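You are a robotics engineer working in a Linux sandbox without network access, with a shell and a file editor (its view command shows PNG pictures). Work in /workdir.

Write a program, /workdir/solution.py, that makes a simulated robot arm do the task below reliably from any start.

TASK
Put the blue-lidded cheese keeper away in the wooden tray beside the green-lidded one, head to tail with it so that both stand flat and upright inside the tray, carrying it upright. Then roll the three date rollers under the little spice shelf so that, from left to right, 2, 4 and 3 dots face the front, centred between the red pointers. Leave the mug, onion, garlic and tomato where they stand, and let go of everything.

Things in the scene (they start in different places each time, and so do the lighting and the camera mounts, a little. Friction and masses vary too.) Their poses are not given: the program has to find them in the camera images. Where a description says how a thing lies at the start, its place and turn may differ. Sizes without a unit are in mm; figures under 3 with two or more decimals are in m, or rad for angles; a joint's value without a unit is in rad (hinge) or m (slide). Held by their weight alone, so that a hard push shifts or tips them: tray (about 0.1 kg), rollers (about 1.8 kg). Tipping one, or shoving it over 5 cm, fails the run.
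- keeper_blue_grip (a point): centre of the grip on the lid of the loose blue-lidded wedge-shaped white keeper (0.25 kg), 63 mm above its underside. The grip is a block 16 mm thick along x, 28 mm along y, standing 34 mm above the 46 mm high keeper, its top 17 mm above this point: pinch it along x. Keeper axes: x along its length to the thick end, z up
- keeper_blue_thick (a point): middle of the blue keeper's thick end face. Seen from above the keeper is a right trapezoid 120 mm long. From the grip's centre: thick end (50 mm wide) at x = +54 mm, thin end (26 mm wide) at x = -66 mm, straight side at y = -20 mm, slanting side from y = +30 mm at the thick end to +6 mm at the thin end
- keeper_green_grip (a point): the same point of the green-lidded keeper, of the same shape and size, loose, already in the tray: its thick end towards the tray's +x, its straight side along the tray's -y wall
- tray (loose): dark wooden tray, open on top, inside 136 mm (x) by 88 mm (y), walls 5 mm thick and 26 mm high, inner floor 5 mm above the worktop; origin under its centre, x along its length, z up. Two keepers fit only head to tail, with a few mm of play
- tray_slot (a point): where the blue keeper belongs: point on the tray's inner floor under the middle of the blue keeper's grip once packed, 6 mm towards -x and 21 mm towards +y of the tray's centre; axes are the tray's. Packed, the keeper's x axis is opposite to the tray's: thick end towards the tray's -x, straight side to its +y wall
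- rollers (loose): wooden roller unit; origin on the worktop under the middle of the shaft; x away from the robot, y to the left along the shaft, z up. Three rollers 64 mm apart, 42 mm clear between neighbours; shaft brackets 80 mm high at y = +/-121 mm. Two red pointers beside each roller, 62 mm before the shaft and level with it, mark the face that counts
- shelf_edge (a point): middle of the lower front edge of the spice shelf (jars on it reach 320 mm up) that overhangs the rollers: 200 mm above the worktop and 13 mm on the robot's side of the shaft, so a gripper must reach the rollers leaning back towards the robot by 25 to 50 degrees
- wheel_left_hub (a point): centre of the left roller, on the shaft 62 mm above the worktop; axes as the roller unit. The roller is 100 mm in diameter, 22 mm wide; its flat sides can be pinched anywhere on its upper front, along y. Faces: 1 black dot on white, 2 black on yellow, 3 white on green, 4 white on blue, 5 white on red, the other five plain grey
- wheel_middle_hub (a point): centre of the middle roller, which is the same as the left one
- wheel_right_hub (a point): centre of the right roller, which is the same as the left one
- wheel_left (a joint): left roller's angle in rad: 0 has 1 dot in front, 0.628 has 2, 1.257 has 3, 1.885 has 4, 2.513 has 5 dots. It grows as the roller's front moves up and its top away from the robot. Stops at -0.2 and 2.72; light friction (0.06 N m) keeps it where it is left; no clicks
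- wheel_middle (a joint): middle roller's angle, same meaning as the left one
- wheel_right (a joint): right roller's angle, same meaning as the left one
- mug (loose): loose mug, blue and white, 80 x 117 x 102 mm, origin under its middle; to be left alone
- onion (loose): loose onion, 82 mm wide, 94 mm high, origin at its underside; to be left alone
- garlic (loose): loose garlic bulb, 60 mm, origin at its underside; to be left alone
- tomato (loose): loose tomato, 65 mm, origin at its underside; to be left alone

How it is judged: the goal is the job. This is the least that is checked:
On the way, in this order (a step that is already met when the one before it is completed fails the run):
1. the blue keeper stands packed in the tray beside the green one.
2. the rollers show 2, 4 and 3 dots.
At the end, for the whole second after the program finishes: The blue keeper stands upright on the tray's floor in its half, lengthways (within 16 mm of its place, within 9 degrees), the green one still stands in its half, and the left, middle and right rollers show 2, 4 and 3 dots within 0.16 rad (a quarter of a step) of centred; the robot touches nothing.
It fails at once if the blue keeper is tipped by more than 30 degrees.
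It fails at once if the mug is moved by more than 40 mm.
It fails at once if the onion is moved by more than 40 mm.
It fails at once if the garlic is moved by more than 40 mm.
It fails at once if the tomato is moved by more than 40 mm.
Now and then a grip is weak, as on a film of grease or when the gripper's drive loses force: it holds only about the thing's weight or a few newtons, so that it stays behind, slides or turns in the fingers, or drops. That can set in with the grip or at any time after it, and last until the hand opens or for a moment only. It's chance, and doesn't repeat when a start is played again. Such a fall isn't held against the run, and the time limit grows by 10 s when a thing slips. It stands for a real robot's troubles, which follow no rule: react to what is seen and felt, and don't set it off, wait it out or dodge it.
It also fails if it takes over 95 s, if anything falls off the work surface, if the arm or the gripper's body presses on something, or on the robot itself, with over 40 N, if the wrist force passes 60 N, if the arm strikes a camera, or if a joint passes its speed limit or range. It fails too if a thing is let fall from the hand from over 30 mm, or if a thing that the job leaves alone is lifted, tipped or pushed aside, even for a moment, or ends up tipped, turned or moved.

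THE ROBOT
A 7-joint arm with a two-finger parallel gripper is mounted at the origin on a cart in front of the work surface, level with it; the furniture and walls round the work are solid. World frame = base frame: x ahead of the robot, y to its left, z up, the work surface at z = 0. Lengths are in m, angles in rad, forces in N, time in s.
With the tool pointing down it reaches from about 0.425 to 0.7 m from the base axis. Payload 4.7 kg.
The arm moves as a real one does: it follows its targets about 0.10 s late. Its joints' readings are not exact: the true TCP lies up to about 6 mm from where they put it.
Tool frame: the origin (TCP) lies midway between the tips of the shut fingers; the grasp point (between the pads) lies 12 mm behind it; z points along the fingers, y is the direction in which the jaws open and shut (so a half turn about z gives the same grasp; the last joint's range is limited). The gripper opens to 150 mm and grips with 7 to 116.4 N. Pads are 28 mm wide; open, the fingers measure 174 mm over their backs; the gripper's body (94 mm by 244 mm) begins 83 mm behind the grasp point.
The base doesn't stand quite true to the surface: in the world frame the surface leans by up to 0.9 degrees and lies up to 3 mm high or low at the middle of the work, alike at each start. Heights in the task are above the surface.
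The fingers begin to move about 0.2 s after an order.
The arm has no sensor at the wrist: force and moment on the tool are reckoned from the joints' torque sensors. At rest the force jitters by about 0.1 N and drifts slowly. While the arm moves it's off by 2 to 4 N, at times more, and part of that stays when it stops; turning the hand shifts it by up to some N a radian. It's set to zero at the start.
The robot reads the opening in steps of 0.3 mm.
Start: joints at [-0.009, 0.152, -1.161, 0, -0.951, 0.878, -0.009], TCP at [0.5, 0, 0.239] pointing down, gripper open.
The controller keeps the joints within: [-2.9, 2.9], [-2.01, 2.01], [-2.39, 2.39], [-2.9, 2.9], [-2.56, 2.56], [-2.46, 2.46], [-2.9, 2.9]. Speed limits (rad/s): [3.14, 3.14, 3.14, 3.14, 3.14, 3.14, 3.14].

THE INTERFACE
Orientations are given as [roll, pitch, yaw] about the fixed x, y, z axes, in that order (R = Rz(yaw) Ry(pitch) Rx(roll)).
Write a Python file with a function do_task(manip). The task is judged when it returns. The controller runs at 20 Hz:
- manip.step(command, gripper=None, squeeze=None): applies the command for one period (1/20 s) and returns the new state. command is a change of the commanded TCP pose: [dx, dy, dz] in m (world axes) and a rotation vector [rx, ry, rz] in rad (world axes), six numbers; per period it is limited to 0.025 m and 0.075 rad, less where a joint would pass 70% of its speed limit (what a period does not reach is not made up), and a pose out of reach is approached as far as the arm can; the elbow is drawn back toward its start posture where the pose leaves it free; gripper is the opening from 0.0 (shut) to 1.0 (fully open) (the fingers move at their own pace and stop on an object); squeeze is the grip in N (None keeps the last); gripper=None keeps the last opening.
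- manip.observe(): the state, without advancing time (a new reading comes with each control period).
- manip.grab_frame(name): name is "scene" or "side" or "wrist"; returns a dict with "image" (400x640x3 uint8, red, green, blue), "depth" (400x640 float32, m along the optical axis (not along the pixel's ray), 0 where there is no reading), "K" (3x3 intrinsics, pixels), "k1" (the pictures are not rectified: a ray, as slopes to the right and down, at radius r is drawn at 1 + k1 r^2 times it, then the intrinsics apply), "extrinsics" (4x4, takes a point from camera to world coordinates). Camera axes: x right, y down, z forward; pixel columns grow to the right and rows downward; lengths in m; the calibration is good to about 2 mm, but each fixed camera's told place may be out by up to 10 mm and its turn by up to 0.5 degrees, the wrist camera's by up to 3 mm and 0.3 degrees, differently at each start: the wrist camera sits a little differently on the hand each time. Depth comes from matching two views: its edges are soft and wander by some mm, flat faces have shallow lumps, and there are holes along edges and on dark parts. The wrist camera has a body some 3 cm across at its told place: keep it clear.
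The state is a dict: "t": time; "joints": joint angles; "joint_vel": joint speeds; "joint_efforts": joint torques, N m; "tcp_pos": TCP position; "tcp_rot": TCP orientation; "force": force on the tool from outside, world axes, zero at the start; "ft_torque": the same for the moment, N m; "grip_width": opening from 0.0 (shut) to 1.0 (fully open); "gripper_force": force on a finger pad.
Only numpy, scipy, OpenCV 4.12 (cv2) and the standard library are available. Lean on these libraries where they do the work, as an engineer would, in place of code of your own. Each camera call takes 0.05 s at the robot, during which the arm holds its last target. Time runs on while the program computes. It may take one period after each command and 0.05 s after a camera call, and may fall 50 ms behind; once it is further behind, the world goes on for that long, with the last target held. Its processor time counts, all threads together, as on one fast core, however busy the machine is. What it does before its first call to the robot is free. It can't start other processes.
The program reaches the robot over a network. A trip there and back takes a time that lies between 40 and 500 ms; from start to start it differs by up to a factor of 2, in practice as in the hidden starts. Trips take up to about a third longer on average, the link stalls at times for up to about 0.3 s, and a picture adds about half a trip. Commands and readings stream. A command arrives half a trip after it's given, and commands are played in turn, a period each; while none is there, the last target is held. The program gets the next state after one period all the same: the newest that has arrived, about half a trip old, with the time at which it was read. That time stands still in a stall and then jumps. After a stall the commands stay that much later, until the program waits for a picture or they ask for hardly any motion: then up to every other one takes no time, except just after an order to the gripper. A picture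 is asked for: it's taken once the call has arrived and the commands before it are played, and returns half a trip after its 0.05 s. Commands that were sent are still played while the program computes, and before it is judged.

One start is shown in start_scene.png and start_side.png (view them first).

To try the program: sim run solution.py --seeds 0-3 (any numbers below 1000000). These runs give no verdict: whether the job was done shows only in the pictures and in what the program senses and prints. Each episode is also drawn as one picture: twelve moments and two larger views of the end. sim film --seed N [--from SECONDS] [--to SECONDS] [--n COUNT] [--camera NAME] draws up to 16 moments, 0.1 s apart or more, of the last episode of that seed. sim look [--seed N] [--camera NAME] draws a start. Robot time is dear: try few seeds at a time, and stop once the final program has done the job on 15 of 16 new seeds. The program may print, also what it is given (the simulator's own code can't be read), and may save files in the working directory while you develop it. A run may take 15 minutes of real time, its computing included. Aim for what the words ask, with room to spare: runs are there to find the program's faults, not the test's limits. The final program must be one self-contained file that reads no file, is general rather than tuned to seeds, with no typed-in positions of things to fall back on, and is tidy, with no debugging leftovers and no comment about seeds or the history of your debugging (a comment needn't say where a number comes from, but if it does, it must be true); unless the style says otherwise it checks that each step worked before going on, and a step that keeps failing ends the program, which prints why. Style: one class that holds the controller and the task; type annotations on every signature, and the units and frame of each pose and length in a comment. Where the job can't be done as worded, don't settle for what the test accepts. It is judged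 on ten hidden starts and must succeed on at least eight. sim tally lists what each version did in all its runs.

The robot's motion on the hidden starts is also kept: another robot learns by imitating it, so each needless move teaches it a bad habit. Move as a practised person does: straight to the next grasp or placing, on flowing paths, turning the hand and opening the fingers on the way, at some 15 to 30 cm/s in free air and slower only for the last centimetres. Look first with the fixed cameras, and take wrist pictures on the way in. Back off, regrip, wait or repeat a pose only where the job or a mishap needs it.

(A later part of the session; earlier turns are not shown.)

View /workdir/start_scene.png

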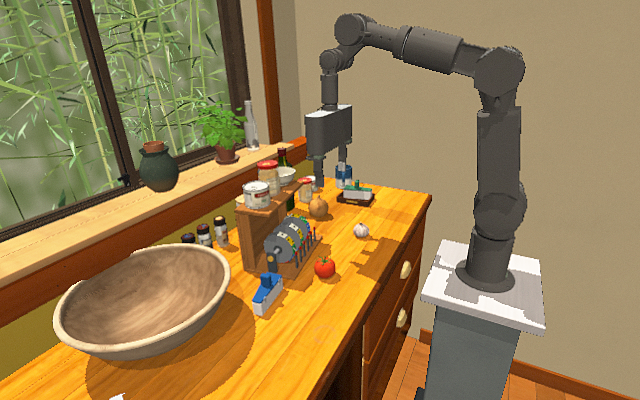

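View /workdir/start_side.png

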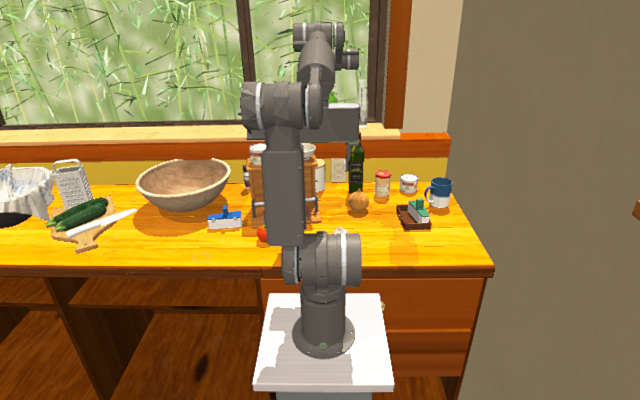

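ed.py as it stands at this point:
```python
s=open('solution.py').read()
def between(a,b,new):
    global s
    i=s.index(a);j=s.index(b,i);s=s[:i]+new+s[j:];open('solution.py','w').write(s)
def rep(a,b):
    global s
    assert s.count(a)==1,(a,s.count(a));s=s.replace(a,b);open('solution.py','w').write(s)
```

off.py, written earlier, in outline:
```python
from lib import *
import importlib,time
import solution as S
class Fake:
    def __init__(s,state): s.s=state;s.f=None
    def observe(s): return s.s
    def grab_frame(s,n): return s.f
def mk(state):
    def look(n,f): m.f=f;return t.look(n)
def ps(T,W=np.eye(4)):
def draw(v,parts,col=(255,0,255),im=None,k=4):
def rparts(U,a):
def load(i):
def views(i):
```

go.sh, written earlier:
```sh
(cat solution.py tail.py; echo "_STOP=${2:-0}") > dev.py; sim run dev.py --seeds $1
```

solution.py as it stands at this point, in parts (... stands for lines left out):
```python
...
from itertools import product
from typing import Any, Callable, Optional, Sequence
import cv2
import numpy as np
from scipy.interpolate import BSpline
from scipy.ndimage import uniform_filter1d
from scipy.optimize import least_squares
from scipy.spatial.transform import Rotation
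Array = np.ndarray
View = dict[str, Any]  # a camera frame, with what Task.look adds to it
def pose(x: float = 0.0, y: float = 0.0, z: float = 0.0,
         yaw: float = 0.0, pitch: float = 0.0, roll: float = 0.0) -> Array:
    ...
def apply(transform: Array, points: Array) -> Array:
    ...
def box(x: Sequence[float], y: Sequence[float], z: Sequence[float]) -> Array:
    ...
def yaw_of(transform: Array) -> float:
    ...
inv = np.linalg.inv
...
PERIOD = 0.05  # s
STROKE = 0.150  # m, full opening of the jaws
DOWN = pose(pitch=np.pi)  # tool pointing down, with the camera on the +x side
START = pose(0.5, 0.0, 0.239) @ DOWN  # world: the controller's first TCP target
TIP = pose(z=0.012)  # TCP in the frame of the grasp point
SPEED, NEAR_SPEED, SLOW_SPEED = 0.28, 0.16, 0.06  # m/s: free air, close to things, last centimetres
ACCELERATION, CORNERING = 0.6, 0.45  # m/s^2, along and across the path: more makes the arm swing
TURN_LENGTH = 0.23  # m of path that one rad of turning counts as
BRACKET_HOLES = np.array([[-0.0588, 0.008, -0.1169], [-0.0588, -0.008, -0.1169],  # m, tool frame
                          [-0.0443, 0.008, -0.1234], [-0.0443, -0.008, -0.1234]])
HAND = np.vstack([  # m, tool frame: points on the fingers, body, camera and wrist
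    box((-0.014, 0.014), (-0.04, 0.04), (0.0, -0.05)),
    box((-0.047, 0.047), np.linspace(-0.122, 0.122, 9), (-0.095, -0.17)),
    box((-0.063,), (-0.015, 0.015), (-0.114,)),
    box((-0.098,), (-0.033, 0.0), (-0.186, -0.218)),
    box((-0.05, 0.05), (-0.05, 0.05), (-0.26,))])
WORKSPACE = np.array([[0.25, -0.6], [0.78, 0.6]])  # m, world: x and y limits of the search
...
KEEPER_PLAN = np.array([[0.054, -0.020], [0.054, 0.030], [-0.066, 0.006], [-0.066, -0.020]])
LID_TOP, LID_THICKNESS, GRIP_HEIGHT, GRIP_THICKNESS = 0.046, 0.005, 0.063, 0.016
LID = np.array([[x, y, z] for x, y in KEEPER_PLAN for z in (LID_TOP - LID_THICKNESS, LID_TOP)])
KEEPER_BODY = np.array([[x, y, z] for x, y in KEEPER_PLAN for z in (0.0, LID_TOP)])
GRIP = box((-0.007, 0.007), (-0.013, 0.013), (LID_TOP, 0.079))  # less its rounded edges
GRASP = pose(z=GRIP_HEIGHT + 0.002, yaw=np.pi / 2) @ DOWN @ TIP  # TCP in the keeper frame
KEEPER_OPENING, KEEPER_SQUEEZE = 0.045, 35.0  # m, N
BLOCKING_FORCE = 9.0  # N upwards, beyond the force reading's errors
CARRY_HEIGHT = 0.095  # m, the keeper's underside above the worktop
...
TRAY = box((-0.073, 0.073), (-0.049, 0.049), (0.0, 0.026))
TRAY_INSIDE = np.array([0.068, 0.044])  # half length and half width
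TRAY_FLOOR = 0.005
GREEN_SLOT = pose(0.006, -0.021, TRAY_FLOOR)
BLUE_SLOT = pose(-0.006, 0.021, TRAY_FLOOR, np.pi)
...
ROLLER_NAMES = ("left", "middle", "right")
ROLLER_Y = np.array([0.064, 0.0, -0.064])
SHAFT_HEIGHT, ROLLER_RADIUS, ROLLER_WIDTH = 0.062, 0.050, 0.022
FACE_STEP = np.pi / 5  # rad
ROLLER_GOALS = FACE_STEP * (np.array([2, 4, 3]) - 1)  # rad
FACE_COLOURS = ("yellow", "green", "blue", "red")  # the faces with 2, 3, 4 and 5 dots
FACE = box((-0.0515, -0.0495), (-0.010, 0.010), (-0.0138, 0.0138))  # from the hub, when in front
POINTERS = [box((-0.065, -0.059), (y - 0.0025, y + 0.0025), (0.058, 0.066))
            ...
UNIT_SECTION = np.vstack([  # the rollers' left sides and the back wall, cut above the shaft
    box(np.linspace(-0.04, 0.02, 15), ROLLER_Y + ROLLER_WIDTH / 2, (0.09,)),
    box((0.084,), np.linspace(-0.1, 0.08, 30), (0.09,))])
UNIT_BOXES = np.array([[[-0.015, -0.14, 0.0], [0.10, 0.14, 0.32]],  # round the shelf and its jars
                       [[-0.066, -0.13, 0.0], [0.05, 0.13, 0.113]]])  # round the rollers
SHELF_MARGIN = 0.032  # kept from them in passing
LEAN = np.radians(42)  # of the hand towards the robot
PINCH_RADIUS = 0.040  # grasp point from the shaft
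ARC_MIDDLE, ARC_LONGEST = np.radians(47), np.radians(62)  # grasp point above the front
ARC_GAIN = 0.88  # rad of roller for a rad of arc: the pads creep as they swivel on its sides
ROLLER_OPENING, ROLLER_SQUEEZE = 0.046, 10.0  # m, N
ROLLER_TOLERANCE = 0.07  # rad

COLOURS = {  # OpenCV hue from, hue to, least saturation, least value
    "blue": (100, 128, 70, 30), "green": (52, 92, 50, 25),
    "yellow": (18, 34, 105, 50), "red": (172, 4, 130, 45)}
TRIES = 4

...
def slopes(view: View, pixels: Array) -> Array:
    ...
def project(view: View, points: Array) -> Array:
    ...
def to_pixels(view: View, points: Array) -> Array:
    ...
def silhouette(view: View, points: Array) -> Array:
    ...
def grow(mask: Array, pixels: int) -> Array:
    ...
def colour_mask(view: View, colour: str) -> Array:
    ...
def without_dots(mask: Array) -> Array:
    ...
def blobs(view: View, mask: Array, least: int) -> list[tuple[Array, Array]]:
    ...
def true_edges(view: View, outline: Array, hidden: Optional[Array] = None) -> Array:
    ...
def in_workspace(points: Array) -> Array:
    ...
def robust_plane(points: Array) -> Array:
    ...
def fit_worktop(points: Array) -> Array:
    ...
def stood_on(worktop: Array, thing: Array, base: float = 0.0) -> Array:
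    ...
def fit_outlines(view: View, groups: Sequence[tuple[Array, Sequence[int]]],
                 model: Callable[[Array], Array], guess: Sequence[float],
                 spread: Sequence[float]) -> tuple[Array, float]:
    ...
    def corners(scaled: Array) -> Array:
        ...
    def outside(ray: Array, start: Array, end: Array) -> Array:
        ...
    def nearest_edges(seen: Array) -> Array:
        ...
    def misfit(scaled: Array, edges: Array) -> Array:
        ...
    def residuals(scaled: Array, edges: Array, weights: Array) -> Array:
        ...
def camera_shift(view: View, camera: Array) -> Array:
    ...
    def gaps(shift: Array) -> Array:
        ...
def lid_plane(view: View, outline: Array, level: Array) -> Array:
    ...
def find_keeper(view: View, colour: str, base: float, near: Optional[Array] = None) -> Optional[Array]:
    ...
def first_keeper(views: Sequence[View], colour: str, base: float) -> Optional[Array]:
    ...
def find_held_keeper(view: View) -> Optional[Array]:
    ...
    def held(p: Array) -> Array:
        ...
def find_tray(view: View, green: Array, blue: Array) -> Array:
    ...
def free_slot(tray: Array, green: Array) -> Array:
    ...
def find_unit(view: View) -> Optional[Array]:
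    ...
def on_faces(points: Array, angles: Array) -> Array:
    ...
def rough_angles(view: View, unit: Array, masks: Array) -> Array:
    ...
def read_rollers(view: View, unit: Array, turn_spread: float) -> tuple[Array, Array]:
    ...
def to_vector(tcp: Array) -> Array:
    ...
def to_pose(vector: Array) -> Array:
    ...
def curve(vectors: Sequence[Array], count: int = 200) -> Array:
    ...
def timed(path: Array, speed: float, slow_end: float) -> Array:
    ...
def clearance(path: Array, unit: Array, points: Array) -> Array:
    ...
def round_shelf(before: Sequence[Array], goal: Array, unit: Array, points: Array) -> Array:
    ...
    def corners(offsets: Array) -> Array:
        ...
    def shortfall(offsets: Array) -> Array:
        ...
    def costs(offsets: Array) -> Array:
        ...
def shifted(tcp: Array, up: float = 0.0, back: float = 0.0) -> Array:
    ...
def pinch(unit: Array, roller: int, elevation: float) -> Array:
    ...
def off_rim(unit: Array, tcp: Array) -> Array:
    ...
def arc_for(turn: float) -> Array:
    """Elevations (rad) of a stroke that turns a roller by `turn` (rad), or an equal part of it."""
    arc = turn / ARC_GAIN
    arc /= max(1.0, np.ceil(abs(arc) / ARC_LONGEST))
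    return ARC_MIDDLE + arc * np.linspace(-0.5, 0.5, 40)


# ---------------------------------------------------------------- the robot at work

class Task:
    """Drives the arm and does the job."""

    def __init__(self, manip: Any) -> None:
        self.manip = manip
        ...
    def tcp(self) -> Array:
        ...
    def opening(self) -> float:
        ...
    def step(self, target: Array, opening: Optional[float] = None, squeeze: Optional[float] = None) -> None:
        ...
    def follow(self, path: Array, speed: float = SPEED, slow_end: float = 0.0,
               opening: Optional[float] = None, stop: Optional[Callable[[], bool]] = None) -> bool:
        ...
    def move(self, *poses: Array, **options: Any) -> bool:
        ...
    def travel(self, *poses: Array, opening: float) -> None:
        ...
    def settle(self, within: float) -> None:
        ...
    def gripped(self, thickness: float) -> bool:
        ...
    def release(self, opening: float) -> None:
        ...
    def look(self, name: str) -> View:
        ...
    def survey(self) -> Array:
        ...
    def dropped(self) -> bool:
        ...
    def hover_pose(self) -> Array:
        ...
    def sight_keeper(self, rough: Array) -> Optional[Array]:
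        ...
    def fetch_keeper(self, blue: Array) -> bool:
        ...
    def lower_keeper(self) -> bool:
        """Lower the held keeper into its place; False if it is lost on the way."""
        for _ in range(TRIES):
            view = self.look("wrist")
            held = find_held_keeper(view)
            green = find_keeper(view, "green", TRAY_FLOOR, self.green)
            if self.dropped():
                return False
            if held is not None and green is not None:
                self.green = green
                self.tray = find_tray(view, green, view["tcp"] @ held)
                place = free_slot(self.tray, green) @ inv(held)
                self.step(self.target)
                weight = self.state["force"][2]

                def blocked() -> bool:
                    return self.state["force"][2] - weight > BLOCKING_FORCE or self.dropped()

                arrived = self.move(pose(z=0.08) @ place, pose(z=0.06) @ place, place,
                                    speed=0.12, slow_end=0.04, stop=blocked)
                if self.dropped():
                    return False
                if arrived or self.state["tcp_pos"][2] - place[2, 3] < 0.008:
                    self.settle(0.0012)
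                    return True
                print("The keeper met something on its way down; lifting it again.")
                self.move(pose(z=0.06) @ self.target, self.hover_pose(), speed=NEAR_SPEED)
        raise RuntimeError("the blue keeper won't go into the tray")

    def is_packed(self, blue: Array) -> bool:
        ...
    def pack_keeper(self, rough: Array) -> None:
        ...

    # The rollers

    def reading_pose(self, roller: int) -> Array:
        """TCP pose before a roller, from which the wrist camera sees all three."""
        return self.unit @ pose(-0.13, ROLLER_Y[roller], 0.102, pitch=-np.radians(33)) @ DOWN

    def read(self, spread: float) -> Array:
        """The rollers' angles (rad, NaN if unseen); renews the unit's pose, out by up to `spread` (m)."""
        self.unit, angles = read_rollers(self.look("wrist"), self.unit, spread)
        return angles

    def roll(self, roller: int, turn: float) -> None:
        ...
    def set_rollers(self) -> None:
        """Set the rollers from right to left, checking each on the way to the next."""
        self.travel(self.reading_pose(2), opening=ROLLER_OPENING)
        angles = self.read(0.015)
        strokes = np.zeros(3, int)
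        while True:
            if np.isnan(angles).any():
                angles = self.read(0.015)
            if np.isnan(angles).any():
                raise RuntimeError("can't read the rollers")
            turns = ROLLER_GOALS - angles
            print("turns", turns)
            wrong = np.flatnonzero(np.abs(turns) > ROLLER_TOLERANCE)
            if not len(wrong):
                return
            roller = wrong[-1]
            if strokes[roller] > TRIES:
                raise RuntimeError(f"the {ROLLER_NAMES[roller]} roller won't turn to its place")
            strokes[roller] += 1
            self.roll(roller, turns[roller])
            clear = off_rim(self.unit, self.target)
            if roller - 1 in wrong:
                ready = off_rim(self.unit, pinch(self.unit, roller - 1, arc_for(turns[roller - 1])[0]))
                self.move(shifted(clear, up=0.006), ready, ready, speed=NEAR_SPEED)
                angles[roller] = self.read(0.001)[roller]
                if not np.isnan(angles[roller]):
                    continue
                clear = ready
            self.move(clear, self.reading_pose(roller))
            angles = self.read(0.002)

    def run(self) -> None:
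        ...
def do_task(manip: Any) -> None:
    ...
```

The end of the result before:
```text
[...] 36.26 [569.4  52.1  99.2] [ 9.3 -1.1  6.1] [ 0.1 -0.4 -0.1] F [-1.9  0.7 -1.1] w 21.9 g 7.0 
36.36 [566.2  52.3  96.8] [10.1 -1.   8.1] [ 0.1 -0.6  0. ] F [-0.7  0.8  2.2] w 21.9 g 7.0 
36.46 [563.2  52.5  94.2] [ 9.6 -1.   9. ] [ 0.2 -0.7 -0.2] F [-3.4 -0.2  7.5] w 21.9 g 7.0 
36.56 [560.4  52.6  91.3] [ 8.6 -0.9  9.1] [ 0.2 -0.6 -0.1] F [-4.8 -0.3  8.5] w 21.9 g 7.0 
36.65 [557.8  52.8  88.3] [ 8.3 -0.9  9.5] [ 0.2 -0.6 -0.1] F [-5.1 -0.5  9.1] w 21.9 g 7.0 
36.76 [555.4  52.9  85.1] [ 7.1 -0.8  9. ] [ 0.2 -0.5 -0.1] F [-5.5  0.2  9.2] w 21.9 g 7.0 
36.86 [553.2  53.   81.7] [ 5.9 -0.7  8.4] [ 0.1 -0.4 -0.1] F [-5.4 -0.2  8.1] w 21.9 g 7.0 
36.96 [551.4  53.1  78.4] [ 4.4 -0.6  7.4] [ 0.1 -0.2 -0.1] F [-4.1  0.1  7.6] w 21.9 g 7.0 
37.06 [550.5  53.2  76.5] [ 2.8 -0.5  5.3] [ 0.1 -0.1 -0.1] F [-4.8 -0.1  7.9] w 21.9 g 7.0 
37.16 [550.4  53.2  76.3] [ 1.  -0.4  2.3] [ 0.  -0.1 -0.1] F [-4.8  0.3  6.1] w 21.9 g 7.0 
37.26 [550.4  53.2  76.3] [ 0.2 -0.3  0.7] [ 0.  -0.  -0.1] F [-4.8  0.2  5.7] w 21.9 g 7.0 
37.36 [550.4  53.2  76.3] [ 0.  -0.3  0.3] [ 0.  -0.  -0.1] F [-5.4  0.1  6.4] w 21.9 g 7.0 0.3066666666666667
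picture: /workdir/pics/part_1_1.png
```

```bash
cd /workdir; cat > ex2.py <<'E'
def _exp(self):
    global PINCH_RADIUS
    self.survey()
    self.travel(self.reading_pose(1),opening=ROLLER_OPENING);self.settle(.002);a=self.read(.07);print(a)
    for R,dr,arc,ro in TRIALS:
        sq=7;sp=.045
        u=np.linspace(0,1,40);el=np.radians(23)+(arc*u if arc>0 else -arc*(1-u))
        st=[]
        for e,w in zip(el,u):
            PINCH_RADIUS=R-dr*(min(1,w*3) if arc<0 else w)*min(1,abs(arc)/.8);st.append(pinch(self.unit,ro,e))
        self.move(off_rim(self.unit,st[0]),st[0],speed=NEAR_SPEED,slow_end=.008)
        self.step(self.target,0.,sq);ok=self.gripped(ROLLER_WIDTH)
        def pol():
            g=(inv(self.unit)@self.tcp()@inv(TIP))[:3,3];return np.array([np.arctan2(g[2]-.062,-g[0]),np.hypot(g[2]-.062,g[0])*1000])
        p0=pol();f0=self.state['force'];F=[];RR=[]
        def mon(): F.append(self.state['force']-f0);RR.append(pol()[1]);return False
        self.follow(np.array([to_vector(t) for t in st]),speed=sp,stop=mon)
        self.settle(.003);p1=pol()
        self.release(ROLLER_OPENING)
        self.move(off_rim(self.unit,self.target),self.reading_pose(ro));U=self.unit;b=self.read(.01)
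        print('t %.1f R %.3f dr %.3f arc %.2f meas %.2f wheel %.3f gain %.2f'%(self.state['t'],R,dr,arc,p1[0]-p0[0],b[ro]-a[ro],(b[ro]-a[ro])/arc),'r %.1f..%.1f'%(min(RR),max(RR)),'Fmax %.1f'%np.linalg.norm(F,axis=1).max(),F[-1].round(1),'shift',((inv(U)@self.unit)[:2,3]*1000).round(1),b.round(2));a=b
Task.run=_exp
E
(cat solution.py ex2.py; echo "TRIALS=[(R,dr,a*g,1) for R,dr,a in[(.053,0,.8),(.054,.002,.8),(.055,.004,.8),(.056,.003,.8),(.054,.002,1.05),(.054,.002,.3),(.054,.002,.12)] for g in (1,-1)]"; cat tail.py; echo _STOP=0) > dev.py; sim run dev.py --seeds 0,5
```

```text
seed 0: ran (65.7 s, 1.2 s of it while the program computed)
  peaks (forces smoothed over 0.04 s; joint_speed as a share of its limit): {'wrist_N': 11.39, 'joint_speed': 0.55}
  printed:
    rec 3
    [1.2125 1.3034 2.0283]
    t 7.3 R 0.053 dr 0.000 arc 0.80 meas 0.78 wheel 0.822 gain 1.03 r 51.9..52.8 Fmax 6.0 [-3.9  0.2 -1.9] shift [1.2 0.1] [1.22 2.13 2.03]
    t 11.7 R 0.053 dr 0.000 arc -0.80 meas -0.76 wheel -0.754 gain 0.94 r 52.5..54.0 Fmax 9.1 [4.1 1.  4.2] shift [-3.9  1.4] [1.23 1.37 2.03]
    t 16.0 R 0.054 dr 0.002 arc 0.80 meas 0.76 wheel 0.739 gain 0.92 r 51.7..53.7 Fmax 6.7 [-3.9  1.1 -3.3] shift [ 4.9 -0.5] [1.22 2.11 2.03]
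    t 20.6 R 0.054 dr 0.002 arc -0.80 meas -0.76 wheel -0.771 gain 0.96 r 51.4..54.1 Fmax 11.5 [ 3.4 -2.2  5.6] shift [-2.1  1.1] [1.22 1.34 2.03]
    t 25.3 R 0.055 dr 0.004 arc 0.80 meas 0.76 wheel 0.683 gain 0.85 r 51.5..54.7 Fmax 6.4 [-3.2  2.  -3. ] shift [ 8.8 -0.5] [1.23 2.02 2.03]
    t 30.4 R 0.055 dr 0.004 arc -0.80 meas -0.79 wheel -0.787 gain 0.98 r 50.2..54.6 Fmax 12.5 [ 0.6 -1.9  6.6] shift [-1.2  0.9] [1.23 1.24 2.03]
    t 35.1 R 0.056 dr 0.003 arc 0.80 meas 0.76 wheel 0.753 gain 0.94 r 53.0..55.7 Fmax 5.8 [-3.6  1.8 -1.5] shift [ 5.9 -0.1] [1.22 1.99 2.03]
    t 39.7 R 0.056 dr 0.003 arc -0.80 meas -0.76 wheel -0.840 gain 1.05 r 51.7..55.6 Fmax 9.9 [ 2.3 -0.4  3.2] shift [-0.7  0.5] [1.22 1.15 2.02]
    t 44.4 R 0.054 dr 0.002 arc 1.05 meas 1.01 wheel 1.048 gain 1.00 r 52.1..53.7 Fmax 6.7 [-2.1 -1.3  0.9] shift [3.7 0. ] [1.22 2.2  2.03]
    t 49.3 R 0.054 dr 0.002 arc -1.05 meas -1.00 wheel -0.994 gain 0.95 r 52.1..54.6 Fmax 10.4 [ 0.9 -0.9  4.2] shift [-4.9  1.4] [1.22 1.2  2.03]
    t 53.2 R 0.054 dr 0.002 arc 0.30 meas 0.26 wheel 0.285 gain 0.95 r 52.8..53.7 Fmax 6.5 [-2.2  2.1 -4.5] shift [1.6 0. ] [1.22 1.49 2.03]
    t 56.9 R 0.054 dr 0.002 arc -0.30 meas -0.27 wheel -0.298 gain 0.99 r 52.3..53.7 Fmax 9.6 [1.6 0.6 2.5] shift [0.3 0.5] [1.22 1.19 2.02]
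    t 60.7 R 0.054 dr 0.002 arc 0.12 meas 0.07 wheel 0.097 gain 0.81 r 53.4..53.7 Fmax 4.6 [-1.2  3.5 -1.4] shift [0.5 0.1] [1.23 1.29 2.04]
    t 64.3 R 0.054 dr 0.002 arc -0.12 meas -0.08 wheel -0.124 gain 1.03 r 53.2..53.7 Fmax 5.8 [-2.6  0.7  4.2] shift [0.6 0.7] [1.22 1.16 2.02]
seed 5: ran (64.62 s, 1.26 s of it while the program computed)
  peaks (forces smoothed over 0.04 s; joint_speed as a share of its limit): {'wrist_N': 12.25, 'joint_speed': 0.58}
  printed:
    rec 4
    [1.5227 1.0679 1.9823]
    t 6.7 R 0.053 dr 0.000 arc 0.80 meas 0.75 wheel 0.809 gain 1.01 r 51.7..52.7 Fmax 7.6 [-1.2  3.4 -1.9] shift [ 0.8 -1. ] [1.53 1.88 1.99]
    t 11.2 R 0.053 dr 0.000 arc -0.80 meas -0.75 wheel -0.771 gain 0.96 r 52.5..53.6 Fmax 9.2 [ 2.2 -0.8  6.6] shift [-2.2 -0.1] [1.53 1.11 1.99]
    t 15.6 R 0.054 dr 0.002 arc 0.80 meas 0.76 wheel 0.776 gain 0.97 r 51.5..53.9 Fmax 6.8 [-0.6  2.5 -4.1] shift [ 2.7 -0.8] [1.53 1.88 2.  ]
    t 20.1 R 0.054 dr 0.002 arc -0.80 meas -0.75 wheel -0.802 gain 1.00 r 50.6..53.7 Fmax 6.5 [ 6.  -0.4  1.9] shift [-0.1  0.1] [1.53 1.08 1.98]
    t 24.5 R 0.055 dr 0.004 arc 0.80 meas 0.77 wheel 0.719 gain 0.90 r 50.7..54.9 Fmax 7.7 [-4.6  3.5 -3.5] shift [ 6.3 -1. ] [1.52 1.8  1.99]
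    t 29.3 R 0.055 dr 0.004 arc -0.80 meas -0.75 wheel -0.765 gain 0.96 r 48.6..54.7 Fmax 12.9 [ 2.4 -1.   4.5] shift [-1.4  0.1] [1.53 1.03 2.  ]
    t 33.6 R 0.056 dr 0.003 arc 0.80 meas 0.76 wheel 0.768 gain 0.96 r 52.7..55.9 Fmax 6.6 [-4.4  1.5 -2.8] shift [ 4.3 -0.9] [1.53 1.8  2.  ]
    t 38.6 R 0.056 dr 0.003 arc -0.80 meas -0.75 wheel -0.807 gain 1.01 r 51.2..55.7 Fmax 10.0 [ 2.9 -1.3  4.5] shift [-0.9  0.2] [1.54 1.   1.99]
    t 43.3 R 0.054 dr 0.002 arc 1.05 meas 1.01 wheel 1.105 gain 1.05 r 52.2..53.9 Fmax 6.2 [-2.   2.7 -1.1] shift [ 1.  -0.3] [1.53 2.1  1.99]
    t 48.2 R 0.054 dr 0.002 arc -1.05 meas -1.00 wheel -1.052 gain 1.00 r 51.8..54.2 Fmax 9.4 [ 3.3 -1.1  2.9] shift [-2.7 -0.4] [1.53 1.05 2.  ]
    t 51.9 R 0.054 dr 0.002 arc 0.30 meas 0.26 wheel 0.271 gain 0.90 r 52.6..53.9 Fmax 6.4 [-1.7  1.5 -4. ] shift [ 1.  -0.3] [1.53 1.32 1.99]
    t 55.9 R 0.054 dr 0.002 arc -0.30 meas -0.26 wheel -0.324 gain 1.08 r 52.3..53.9 Fmax 10.9 [-2.   0.9  6. ] shift [0.7 0.3] [1.53 1.   1.99]
    t 59.7 R 0.054 dr 0.002 arc 0.12 meas 0.07 wheel 0.095 gain 0.79 r 53.6..53.9 Fmax 4.2 [-0.7  3.7  0.9] shift [0.4 0.1] [1.53 1.09 1.97]
    t 63.2 R 0.054 dr 0.002 arc -0.12 meas -0.08 wheel -0.095 gain 0.79 r 53.1..53.8 Fmax 8.8 [-4.3  2.1  5.5] shift [0.5 0.1] [1.53 1.   1.97]
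seed 0 drawn, picture: /workdir/pics/film_17_0.png
seed 5 drawn, picture: /workdir/pics/film_17_5.png
2 run
```

```bash
cd /workdir; python3 - <<'E'
from ed import *
between('PINCH_RADIUS =','ROLLER_TOLERANCE','''PINCH_RADIUS = 0.053  # grasp point from the shaft: only the pads' tips bite, and swivel easily
ARC_LOWEST, ARC_LONGEST = np.radians(23), np.radians(62)  # a stroke's elevation, clear of pointers and shelf
ARC_SLACK = 0.015  # rad of a stroke that is lost in the pads
ROLLER_OPENING, ROLLER_SQUEEZE, ROLLER_SPEED = 0.046, 7.0, 0.045  # m, N, m/s
''')
between('def pinch','# ---------------------------------------------------------------- the robot at','''def roller_stroke(unit: Array, roller: int, turn: float) -> list[Array]:
    """TCP poses of an arc about the shaft that turns a roller by `turn` (rad), or by as much as fits."""
    arc = min(abs(turn) + ARC_SLACK, ARC_LONGEST)
    shares = np.linspace(0.0, 1.0, 30)
    elevations = ARC_LOWEST + arc * (shares if turn > 0 else 1 - shares)
    radii = np.full(len(shares), PINCH_RADIUS)
    if turn < 0:  # Bearing inwards at first keeps the unit from being dragged towards the robot.
        radii += np.interp(shares, (0.0, 0.35), (0.002, -0.001)) * min(1.0, arc / 0.8)
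    return [unit @ pose(-radius * np.cos(elevation), ROLLER_Y[roller], SHAFT_HEIGHT + radius * np.sin(elevation),
                        pitch=-LEAN) @ DOWN @ TIP for radius, elevation in zip(radii, elevations)]


def off_rim(unit: Array, tcp: Array) -> Array:
    """A TCP pose drawn back along the fingers until their tips can pass the rollers."""
    shaft = apply(inv(tcp) @ unit, np.array([0.0, 0.0, SHAFT_HEIGHT]))
    return shifted(tcp, up=ROLLER_RADIUS + 0.016 - shaft[2])


''')
between('    def read(self','    def run(','''    def read(self, turn_spread: float = 0.01) -> Array:
        """The rollers' angles (rad, NaN if unseen); renews the unit's pose, its yaw within `turn_spread` (rad)."""
        self.unit, angles = read_rollers(self.look("wrist"), self.unit, turn_spread)
        return angles

    def read_all(self, roller: int, turn_spread: float = 0.01) -> Array:
        """All three angles (rad), from the reading pose before `roller`, or failing that before the others."""
        angles = self.read(turn_spread)
        for other in sorted(range(3), key=lambda other: abs(other - roller)):
            if np.isnan(angles).any():
                self.move(self.reading_pose(other), speed=NEAR_SPEED)
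                self.settle(0.002)
                angles = np.where(np.isnan(angles), self.read(turn_spread), angles)
        if np.isnan(angles).any():
            raise RuntimeError("can't read the rollers")
        return angles

    def roll(self, roller: int, turn: float) -> None:
        """Pinch a roller's rim, draw it round by `turn` (rad) or as far as a stroke goes, and let go."""
        stroke = roller_stroke(self.unit, roller, turn)
        self.move(off_rim(self.unit, stroke[0]), shifted(stroke[0], up=0.012), stroke[0],
                  speed=NEAR_SPEED, slow_end=0.008)
        self.step(self.target, 0.0, ROLLER_SQUEEZE)
        if self.gripped(ROLLER_WIDTH):
            self.follow(np.array([to_vector(tcp) for tcp in stroke]), speed=ROLLER_SPEED)
            self.settle(0.003)
        self.release(ROLLER_OPENING)

    def set_rollers(self) -> None:
        """Set the rollers from right to left, checking each on the way to the next."""
        self.travel(self.reading_pose(2), opening=ROLLER_OPENING)
        angles = self.read_all(2, turn_spread=0.07)
        strokes = np.zeros(3, int)
        while True:
            turns = ROLLER_GOALS - angles
            print("turns", turns)
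            wrong = np.flatnonzero(np.abs(turns) > ROLLER_TOLERANCE)
            if not len(wrong):
                return
            roller = wrong[-1]
            if strokes[roller] > TRIES:
                raise RuntimeError(f"the {ROLLER_NAMES[roller]} roller won't turn to its place")
            strokes[roller] += 1
            self.roll(roller, turns[roller])
            clear = off_rim(self.unit, self.target)
            if roller - 1 in wrong:
                ready = off_rim(self.unit, roller_stroke(self.unit, roller - 1, turns[roller - 1])[0])
                self.move(shifted(clear, up=0.004), ready, ready, speed=NEAR_SPEED)
                angles[roller] = self.read()[roller]
                if not np.isnan(angles[roller]):
                    continue
                clear = ready
            self.move(clear, self.reading_pose(roller))
            angles = self.read_all(roller)

''')
rep('''                    self.settle(0.0012)
''','''                    self.settle(0.003)
''')
rep("speed=0.12, slow_end=0.04","speed=0.1, slow_end=0.05")
E
cat >> tail.py <<'E'
def _ps(T): return np.r_[T[:3,3]*1000,Rotation.from_matrix(T[:3,:3]).as_euler('ZYX',degrees=True)].round(1)
_ip=Task.is_packed
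def _ip2(s,b): print('t %.1f packed'%s.state['t'],_ps(inv(free_slot(s.tray,s.green))@b),'green',_ps(inv(s.tray)@s.green));return _ip(s,b)
Task.is_packed=_ip2
_fh=find_held_keeper
def find_held_keeper(v):
    h=_fh(v);print('held',None if h is None else _ps(GRASP@h));return h
_rd=Task.read
def _rd2(s,*a,**k):
    u=s.unit;r=_rd(s,*a,**k);print('  t %.1f read'%s.state['t'],(r-ROLLER_GOALS).round(3),_ps(inv(u)@s.unit)[[0,1,3]]);return r
Task.read=_rd2
E
sed -i '/print("turns", turns)/d' solution.py
rm data/r*.pkl; sh go.sh 1-4
```

```text
seed 1: ran (27.32 s, 0.46 s of it while the program computed)
  peaks (forces smoothed over 0.04 s; joint_speed as a share of its limit): {'wrist_N': 9.64, 'joint_speed': 0.32}
  printed:
    rec 3
    held [-0.7  1.3  0.4  0.   0.   0.4]
    t 11.2 packed [ 0.7 -0.2 -0.2  0.1 -0.   0. ] green [  5.6 -22.7   5.   -0.2   0.    0. ]
      t 13.5 read [ 0.718 -0.931  0.678] [ -9.9 -10.1  -1.5]
      t 18.1 read [0.734   nan 0.018] [ 0.7 -2.2 -0.2]
      t 22.1 read [   nan -0.02  -0.014] [ 3.7 -0.9 -0.2]
      t 25.9 read [0.026 0.011 0.003] [-1.8  1.3  0.5]
seed 2: ran (27.5 s, 0.42 s of it while the program computed)
  peaks (forces smoothed over 0.04 s; joint_speed as a share of its limit): {'wrist_N': 10.02, 'joint_speed': 0.35}
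  printed:
    rec 2
    held [-0.3  0.   0.9  0.   0.  -0.2]
    t 11.1 packed [ 0.5 -0.3  0.1  0.  -0.  -0. ] green [  5.  -21.8   5.   -0.1   0.   -0. ]
      t 13.1 read [ 0.924 -0.605  0.67 ] [-6.2 -7.4  0.8]
      t 17.9 read [ 0.923    nan -0.02 ] [ 0.5 -2.4 -0.1]
      t 21.8 read [   nan  0.036 -0.016] [ 0.2 -1.1  0.2]
      t 26.1 read [ 0.035  0.054 -0.021] [-1.5  0.4  0.6]
seed 3: ran (33.06 s, 0.55 s of it while the program computed)
  peaks (forces smoothed over 0.04 s; joint_speed as a share of its limit): {'wrist_N': 9.85, 'joint_speed': 0.37}
  printed:
    rec 1
    held [-0.7  0.1  0.6 -0.   0.  -0.1]
    t 12.1 packed [ 0.7 -0.4  0.1 -0.3  0.   0. ] green [  6.8 -22.7   5.    0.2   0.    0. ]
      t 14.6 read [ 0.961 -0.866  0.8  ] [-10.9  -6.4  -0.8]
      t 19.8 read [0.941   nan 0.059] [-0.5 -2.8 -1.3]
      t 23.8 read [  nan 0.051 0.051] [ 2.6 -0.1  0.1]
      t 27.9 read [0.043 0.077 0.063] [-2.5  0.8  0.5]
      t 31.7 read [ 0.048 -0.008  0.062] [-0.4  1.1  0.2]
seed 4: ran (37.45 s, 0.62 s of it while the program computed)
  peaks (forces smoothed over 0.04 s; joint_speed as a share of its limit): {'wrist_N': 11.08, 'joint_speed': 0.4}
  printed:
    rec 0
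    held [-0.4  1.1  1.1  0.   0.   0. ]
    t 12.2 packed [ 0.4 -0.3  0.   0.1  0.   0. ] green [  3.1 -22.2   5.    0.2   0.    0. ]
      t 14.6 read [ 0.936 -0.755  0.885] [-2.3 -9.9  0.9]
      t 19.7 read [0.947   nan 0.034] [-1.2 -1.9 -0.6]
      t 23.8 read [  nan 0.071 0.055] [ 0.8 -1.8 -0.4]
      t 27.5 read [  nan 0.061 0.053] [ 1.1 -0.3  0.1]
      t 31.7 read [0.046 0.073 0.03 ] [-2.1  1.   0.9]
      t 36.0 read [0.043 0.054 0.053] [-0.3  1.2 -0.1]
seed 1 drawn, picture: /workdir/pics/film_21_1.png
seed 2 drawn, picture: /workdir/pics/film_21_2.png
seed 3 drawn, picture: /workdir/pics/film_21_3.png
seed 4 drawn, picture: /workdir/pics/film_21_4.png
4 run
```

View /workdir/pics/film_21_4.png

```bash
cd /workdir; cat >> off.py <<'E'
def descent(i):
    ev=load(i);p=S.START[:3,3].copy();rows=[];nf=0
    for e in ev:
        if e[0]=='frame': nf+=1;continue
        p=p+e[1][:3]
        if nf==5:
            if e[2] is not None: break
            rows.append(np.r_[e[4]['tcp_pos'],e[4]['force']])
    r=np.array(rows);d=(r[:,:3]-p)*1000
    return ' '.join('%d:(%.1f,%.1f)'%(h,np.interp(-h,-d[:,2],d[:,0]),np.interp(-h,-d[:,2],d[:,1])) for h in(60,52,46,38,30,21,12,5))+' Fz %.1f max %.1f'%(r[0,5],r[:,5].max())
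E
python3 -c "
from off import *
for i in range(4): print(descent(i))
trace(0,24.5,28,2)
"
```

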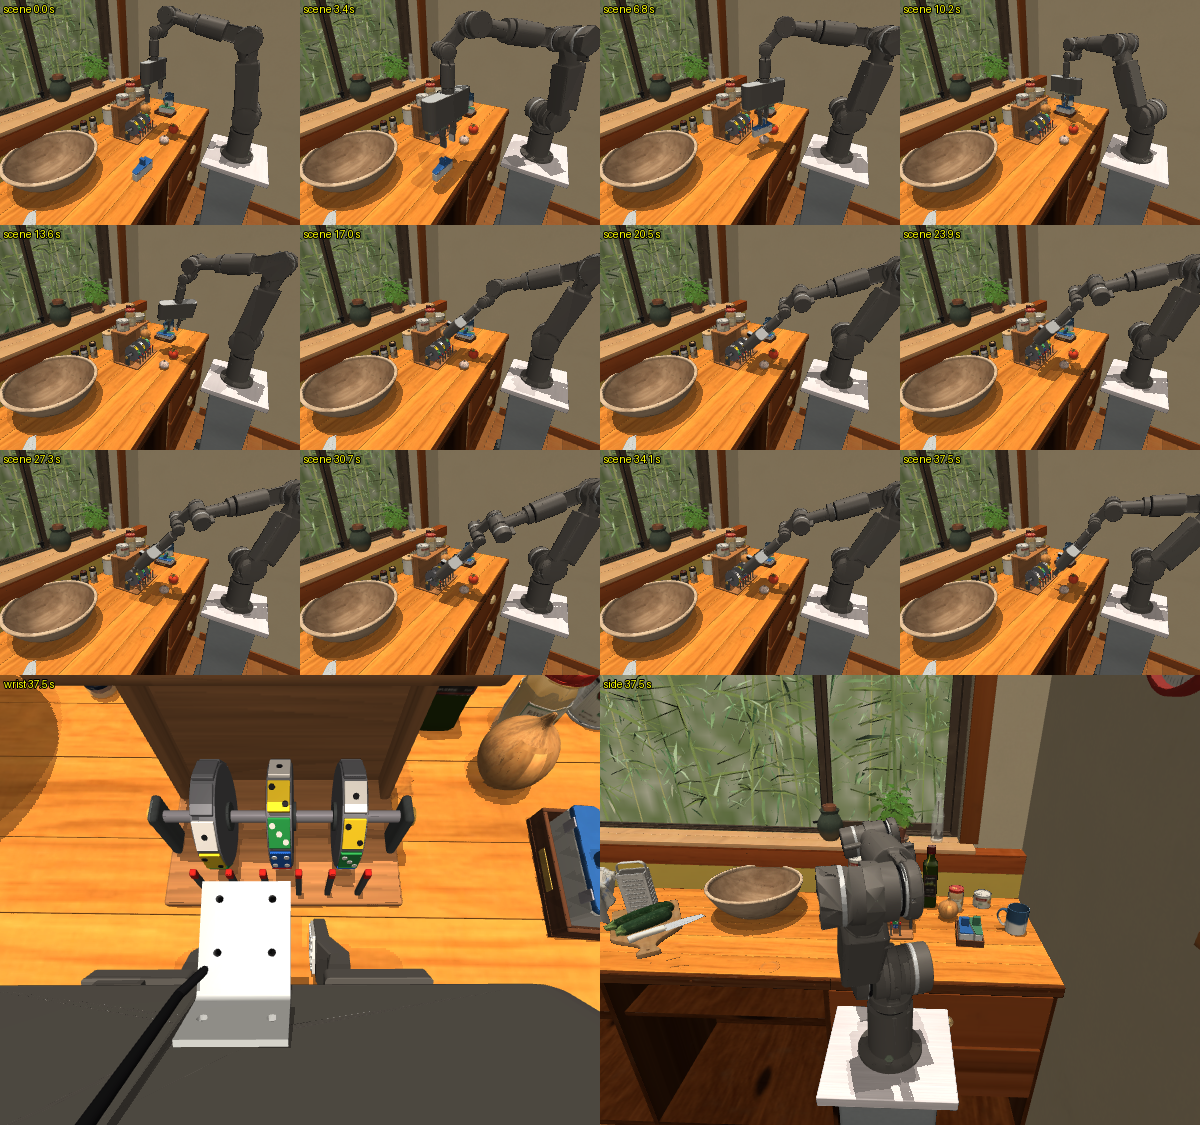

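```text
60:(-0.3,-3.8) 52:(-2.1,-4.2) 46:(-2.0,-4.1) 38:(-1.2,-2.9) 30:(-0.2,-0.6) 21:(1.4,2.8) 12:(1.8,3.5) 5:(1.2,2.9) Fz -1.6 max 2.5
60:(-2.4,-6.8) 52:(-1.8,-4.1) 46:(-0.9,-1.9) 38:(1.5,2.2) 30:(1.4,2.5) 21:(0.9,1.6) 12:(1.4,2.7) 5:(1.1,2.3) Fz -4.9 max -2.5
60:(2.0,-5.5) 52:(-1.4,-2.2) 46:(-2.7,-0.4) 38:(0.2,-0.9) 30:(1.1,0.5) 21:(0.7,0.5) 12:(0.6,0.6) 5:(0.5,0.7) Fz -4.3 max -1.1
60:(-4.5,-5.2) 52:(-1.9,-3.7) 46:(0.0,-0.8) 38:(1.7,3.0) 30:(1.2,2.5) 21:(0.8,1.6) 12:(1.3,2.6) 5:(1.0,2.4) Fz -1.9 max 0.5
24.51 [527.5  62.3  96.3] [ 6.8 14.4 11.6] [-0.1 -0.1  0.1] F [ 0.2  1.7 -4. ] w 46.1 g 0.0 
24.59 [529.9  61.5  92.8] [ 1.2  6.2 10.1] [-0.2 -0.1 -0. ] F [ 0.1  1.7 -2.8] w 46.1 g 0.0 
24.71 [534.7  61.5  87.4] [-4.5 -4.  10.5] [-0.1 -0.1 -0.5] F [ 0.4  2.2 -2.4] w 46.1 g 0.0 
24.81 [539.   61.5  82.6] [-7.1 -4.3 11.2] [-0.  -0.1 -0.5] F [-0.1  0.9 -2.6] w 46.1 g 0.0 
24.91 [541.3  61.5  80.1] [-5.7 -0.3  7.7] [ 0.2 -0.1 -0.2] F [ 0.5  1.1 -3.2] w 46.1 g 0.0 
24.99 [541.6  61.5  79.8] [-4.   0.9  2.6] [ 0.2  0.1 -0.1] F [-0.7  1.2 -2.8] w 46.1 g 0.0 
25.05 [541.6  61.5  79.8] [-2.6  1.1  0.3] [ 0.1  0.1 -0. ] F [ 0.1  1.5 -2.6] w 46.1 g 0.0 0.0
25.11 [541.6  61.5  79.8] [-1.9  0.8 -1.2] [0.1 0.2 0. ] F [ 0.2  1.  -2.8] w 46.1 g 0.0 
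25.19 [541.6  61.5  79.8] [-1.3  0.6 -1.6] [0.  0.1 0. ] F [ 0.3  1.5 -2.6] w 46.1 g 0.0 
25.31 [541.6  61.5  79.8] [-1.   0.4 -1.6] [0.  0.1 0. ] F [-0.2  1.3 -2.7] w 46.1 g 0.0 
25.40 [541.6  61.5  79.8] [-0.9  0.2 -1.5] [0.  0.1 0. ] F [-0.2  1.2 -2.7] w 34.0 g 0.0 
25.51 [541.6  61.5  79.8] [-0.9  0.5 -1.5] [-0.1  0.1  0.1] F [-0.7  0.7 -2.3] w 21.9 g 7.0 
25.60 [541.3  61.5  78.8] [-0.6  0.5 -0.6] [-0.1  0.1  0.1] F [-1.2  1.1 -2.3] w 21.9 g 7.0 
25.71 [540.3  61.5  76.5] [0.4 0.5 1.8] [-0.1  0.1  0.1] F [-0.9  1.2 -2.4] w 21.9 g 7.0 
25.81 [539.9  61.5  75.5] [0.9 0.5 2.7] [-0.1  0.1  0.1] F [-6.6  0.4  1.4] w 21.9 g 7.0 
25.86 [539.9  61.5  75.5] [1.3 0.5 2.7] [-0.1  0.   0.1] F [-4.   0.8 -0.8] w 21.9 g 7.0 0.3066666666666667
25.91 [539.9  61.5  75.5] [1.6 0.6 2.7] [-0.1 -0.1  0.1] F [-5.3  0.8  1.3] w 21.9 g 7.0 
25.98 [539.9  61.5  75.5] [1.8 0.6 2.6] [-0.1 -0.2  0.1] F [-5.5  1.   1.6] w 21.9 g 7.0 
26.11 [539.9  61.5  75.5] [1.8 0.6 2.6] [-0.1 -0.2  0.1] F [-5.4  1.2  1.6] w 21.9 g 7.0 
26.21 [539.7  61.5  75.7] [2.9 1.4 3. ] [ 0.  -0.4  0.2] F [ 1.1  1.6 -2.9] w 35.4 g 0.0 
26.28 [537.6  61.6  78.2] [ 4.3  1.1 -0.4] [ 0.  -0.3  0.1] F [ 1.2  1.3 -3.5] w 43.8 g 0.0 
26.40 [532.6  62.7  85.1] [ 8.5 -0.2 -8.4] [ 0.  -0.2  0.1] F [ 0.5  1.6 -3.6] w 45.8 g 0.0 
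26.50 [528.5  66.6  94.2] [ 12.   -4.4 -18.1] [ 0.  -0.1  0.1] F [ 0.8  1.9 -4.8] w 46.1 g 0.0 
26.61 [528.   73.5 102.7] [  9.9 -12.7 -21.6] [-0.1 -0.3  0. ] F [ 1.5  1.3 -3.5] w 46.1 g 0.0 
26.71 [531.6  83.7 110.7] [  0.6 -24.1 -22.9] [-0.2 -0.1 -0.3] F [ 0.4  1.5 -2.7] w 46.1 g 0.0 
26.81 [538.7  96.2 117.2] [-14.  -30.5 -26.8] [ 0.   0.6 -0.4] F [-1.6  1.8 -4.9] w 46.1 g 0.0 
26.91 [546.4 108.6 123. ] [-20.2 -32.9 -23.2] [ 0.1  0.4 -0.2] F [ 0.   2.2 -4.1] w 46.1 g 0.0 
27.01 [552.6 118.6 127.7] [-20.9 -31.4 -17.9] [ 0.1  0.2 -0.2] F [-0.8  0.9 -2.8] w 46.1 g 0.0 
27.10 [556.  124.  130.3] [-18.7 -26.1 -15.7] [ 0.   0.4 -0.2] F [ 0.1  0.9 -2.1] w 46.1 g 0.0 
27.21 [556.8 125.4 130.9] [-11.5 -14.1  -9.8] [ 0.1  0.3 -0.1] F [ 1.7  1.  -1.2] w 46.1 g 0.0 
frame wrist 27.5167 [-2.1  1.5 -2. ]
27.62 [557.1 125.3 130.9] [-1.9  1.6 -1.6] [-0.1  0.1  0.2] F [ 0.5  1.4 -1.8] w 46.1 g 0.0 
27.72 [559.6 125.1 128.9] [-3.8  2.2  1. ] [-0.   0.   0.1] F [ 0.7  1.6 -1.7] w 46.1 g 0.0 
27.82 [565.4 125.  122.5] [-8.6  1.   7.3] [-0.1  0.  -0. ] F [ 0.2  1.3 -1.3] w 46.1 g 0.0 
27.92 [571.7 125.  115.5] [-12.1  -0.6  11.5] [-0.2  0.1 -0.1] F [-0.6  1.1 -0.3] w 46.1 g 0.0 
28.00 [575.8 125.  110.9] [-11.7  -0.1  10.7] [-0.1  0.2 -0. ] F [-0.8  0.8 -0.9] w 46.1 g 0.0
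```

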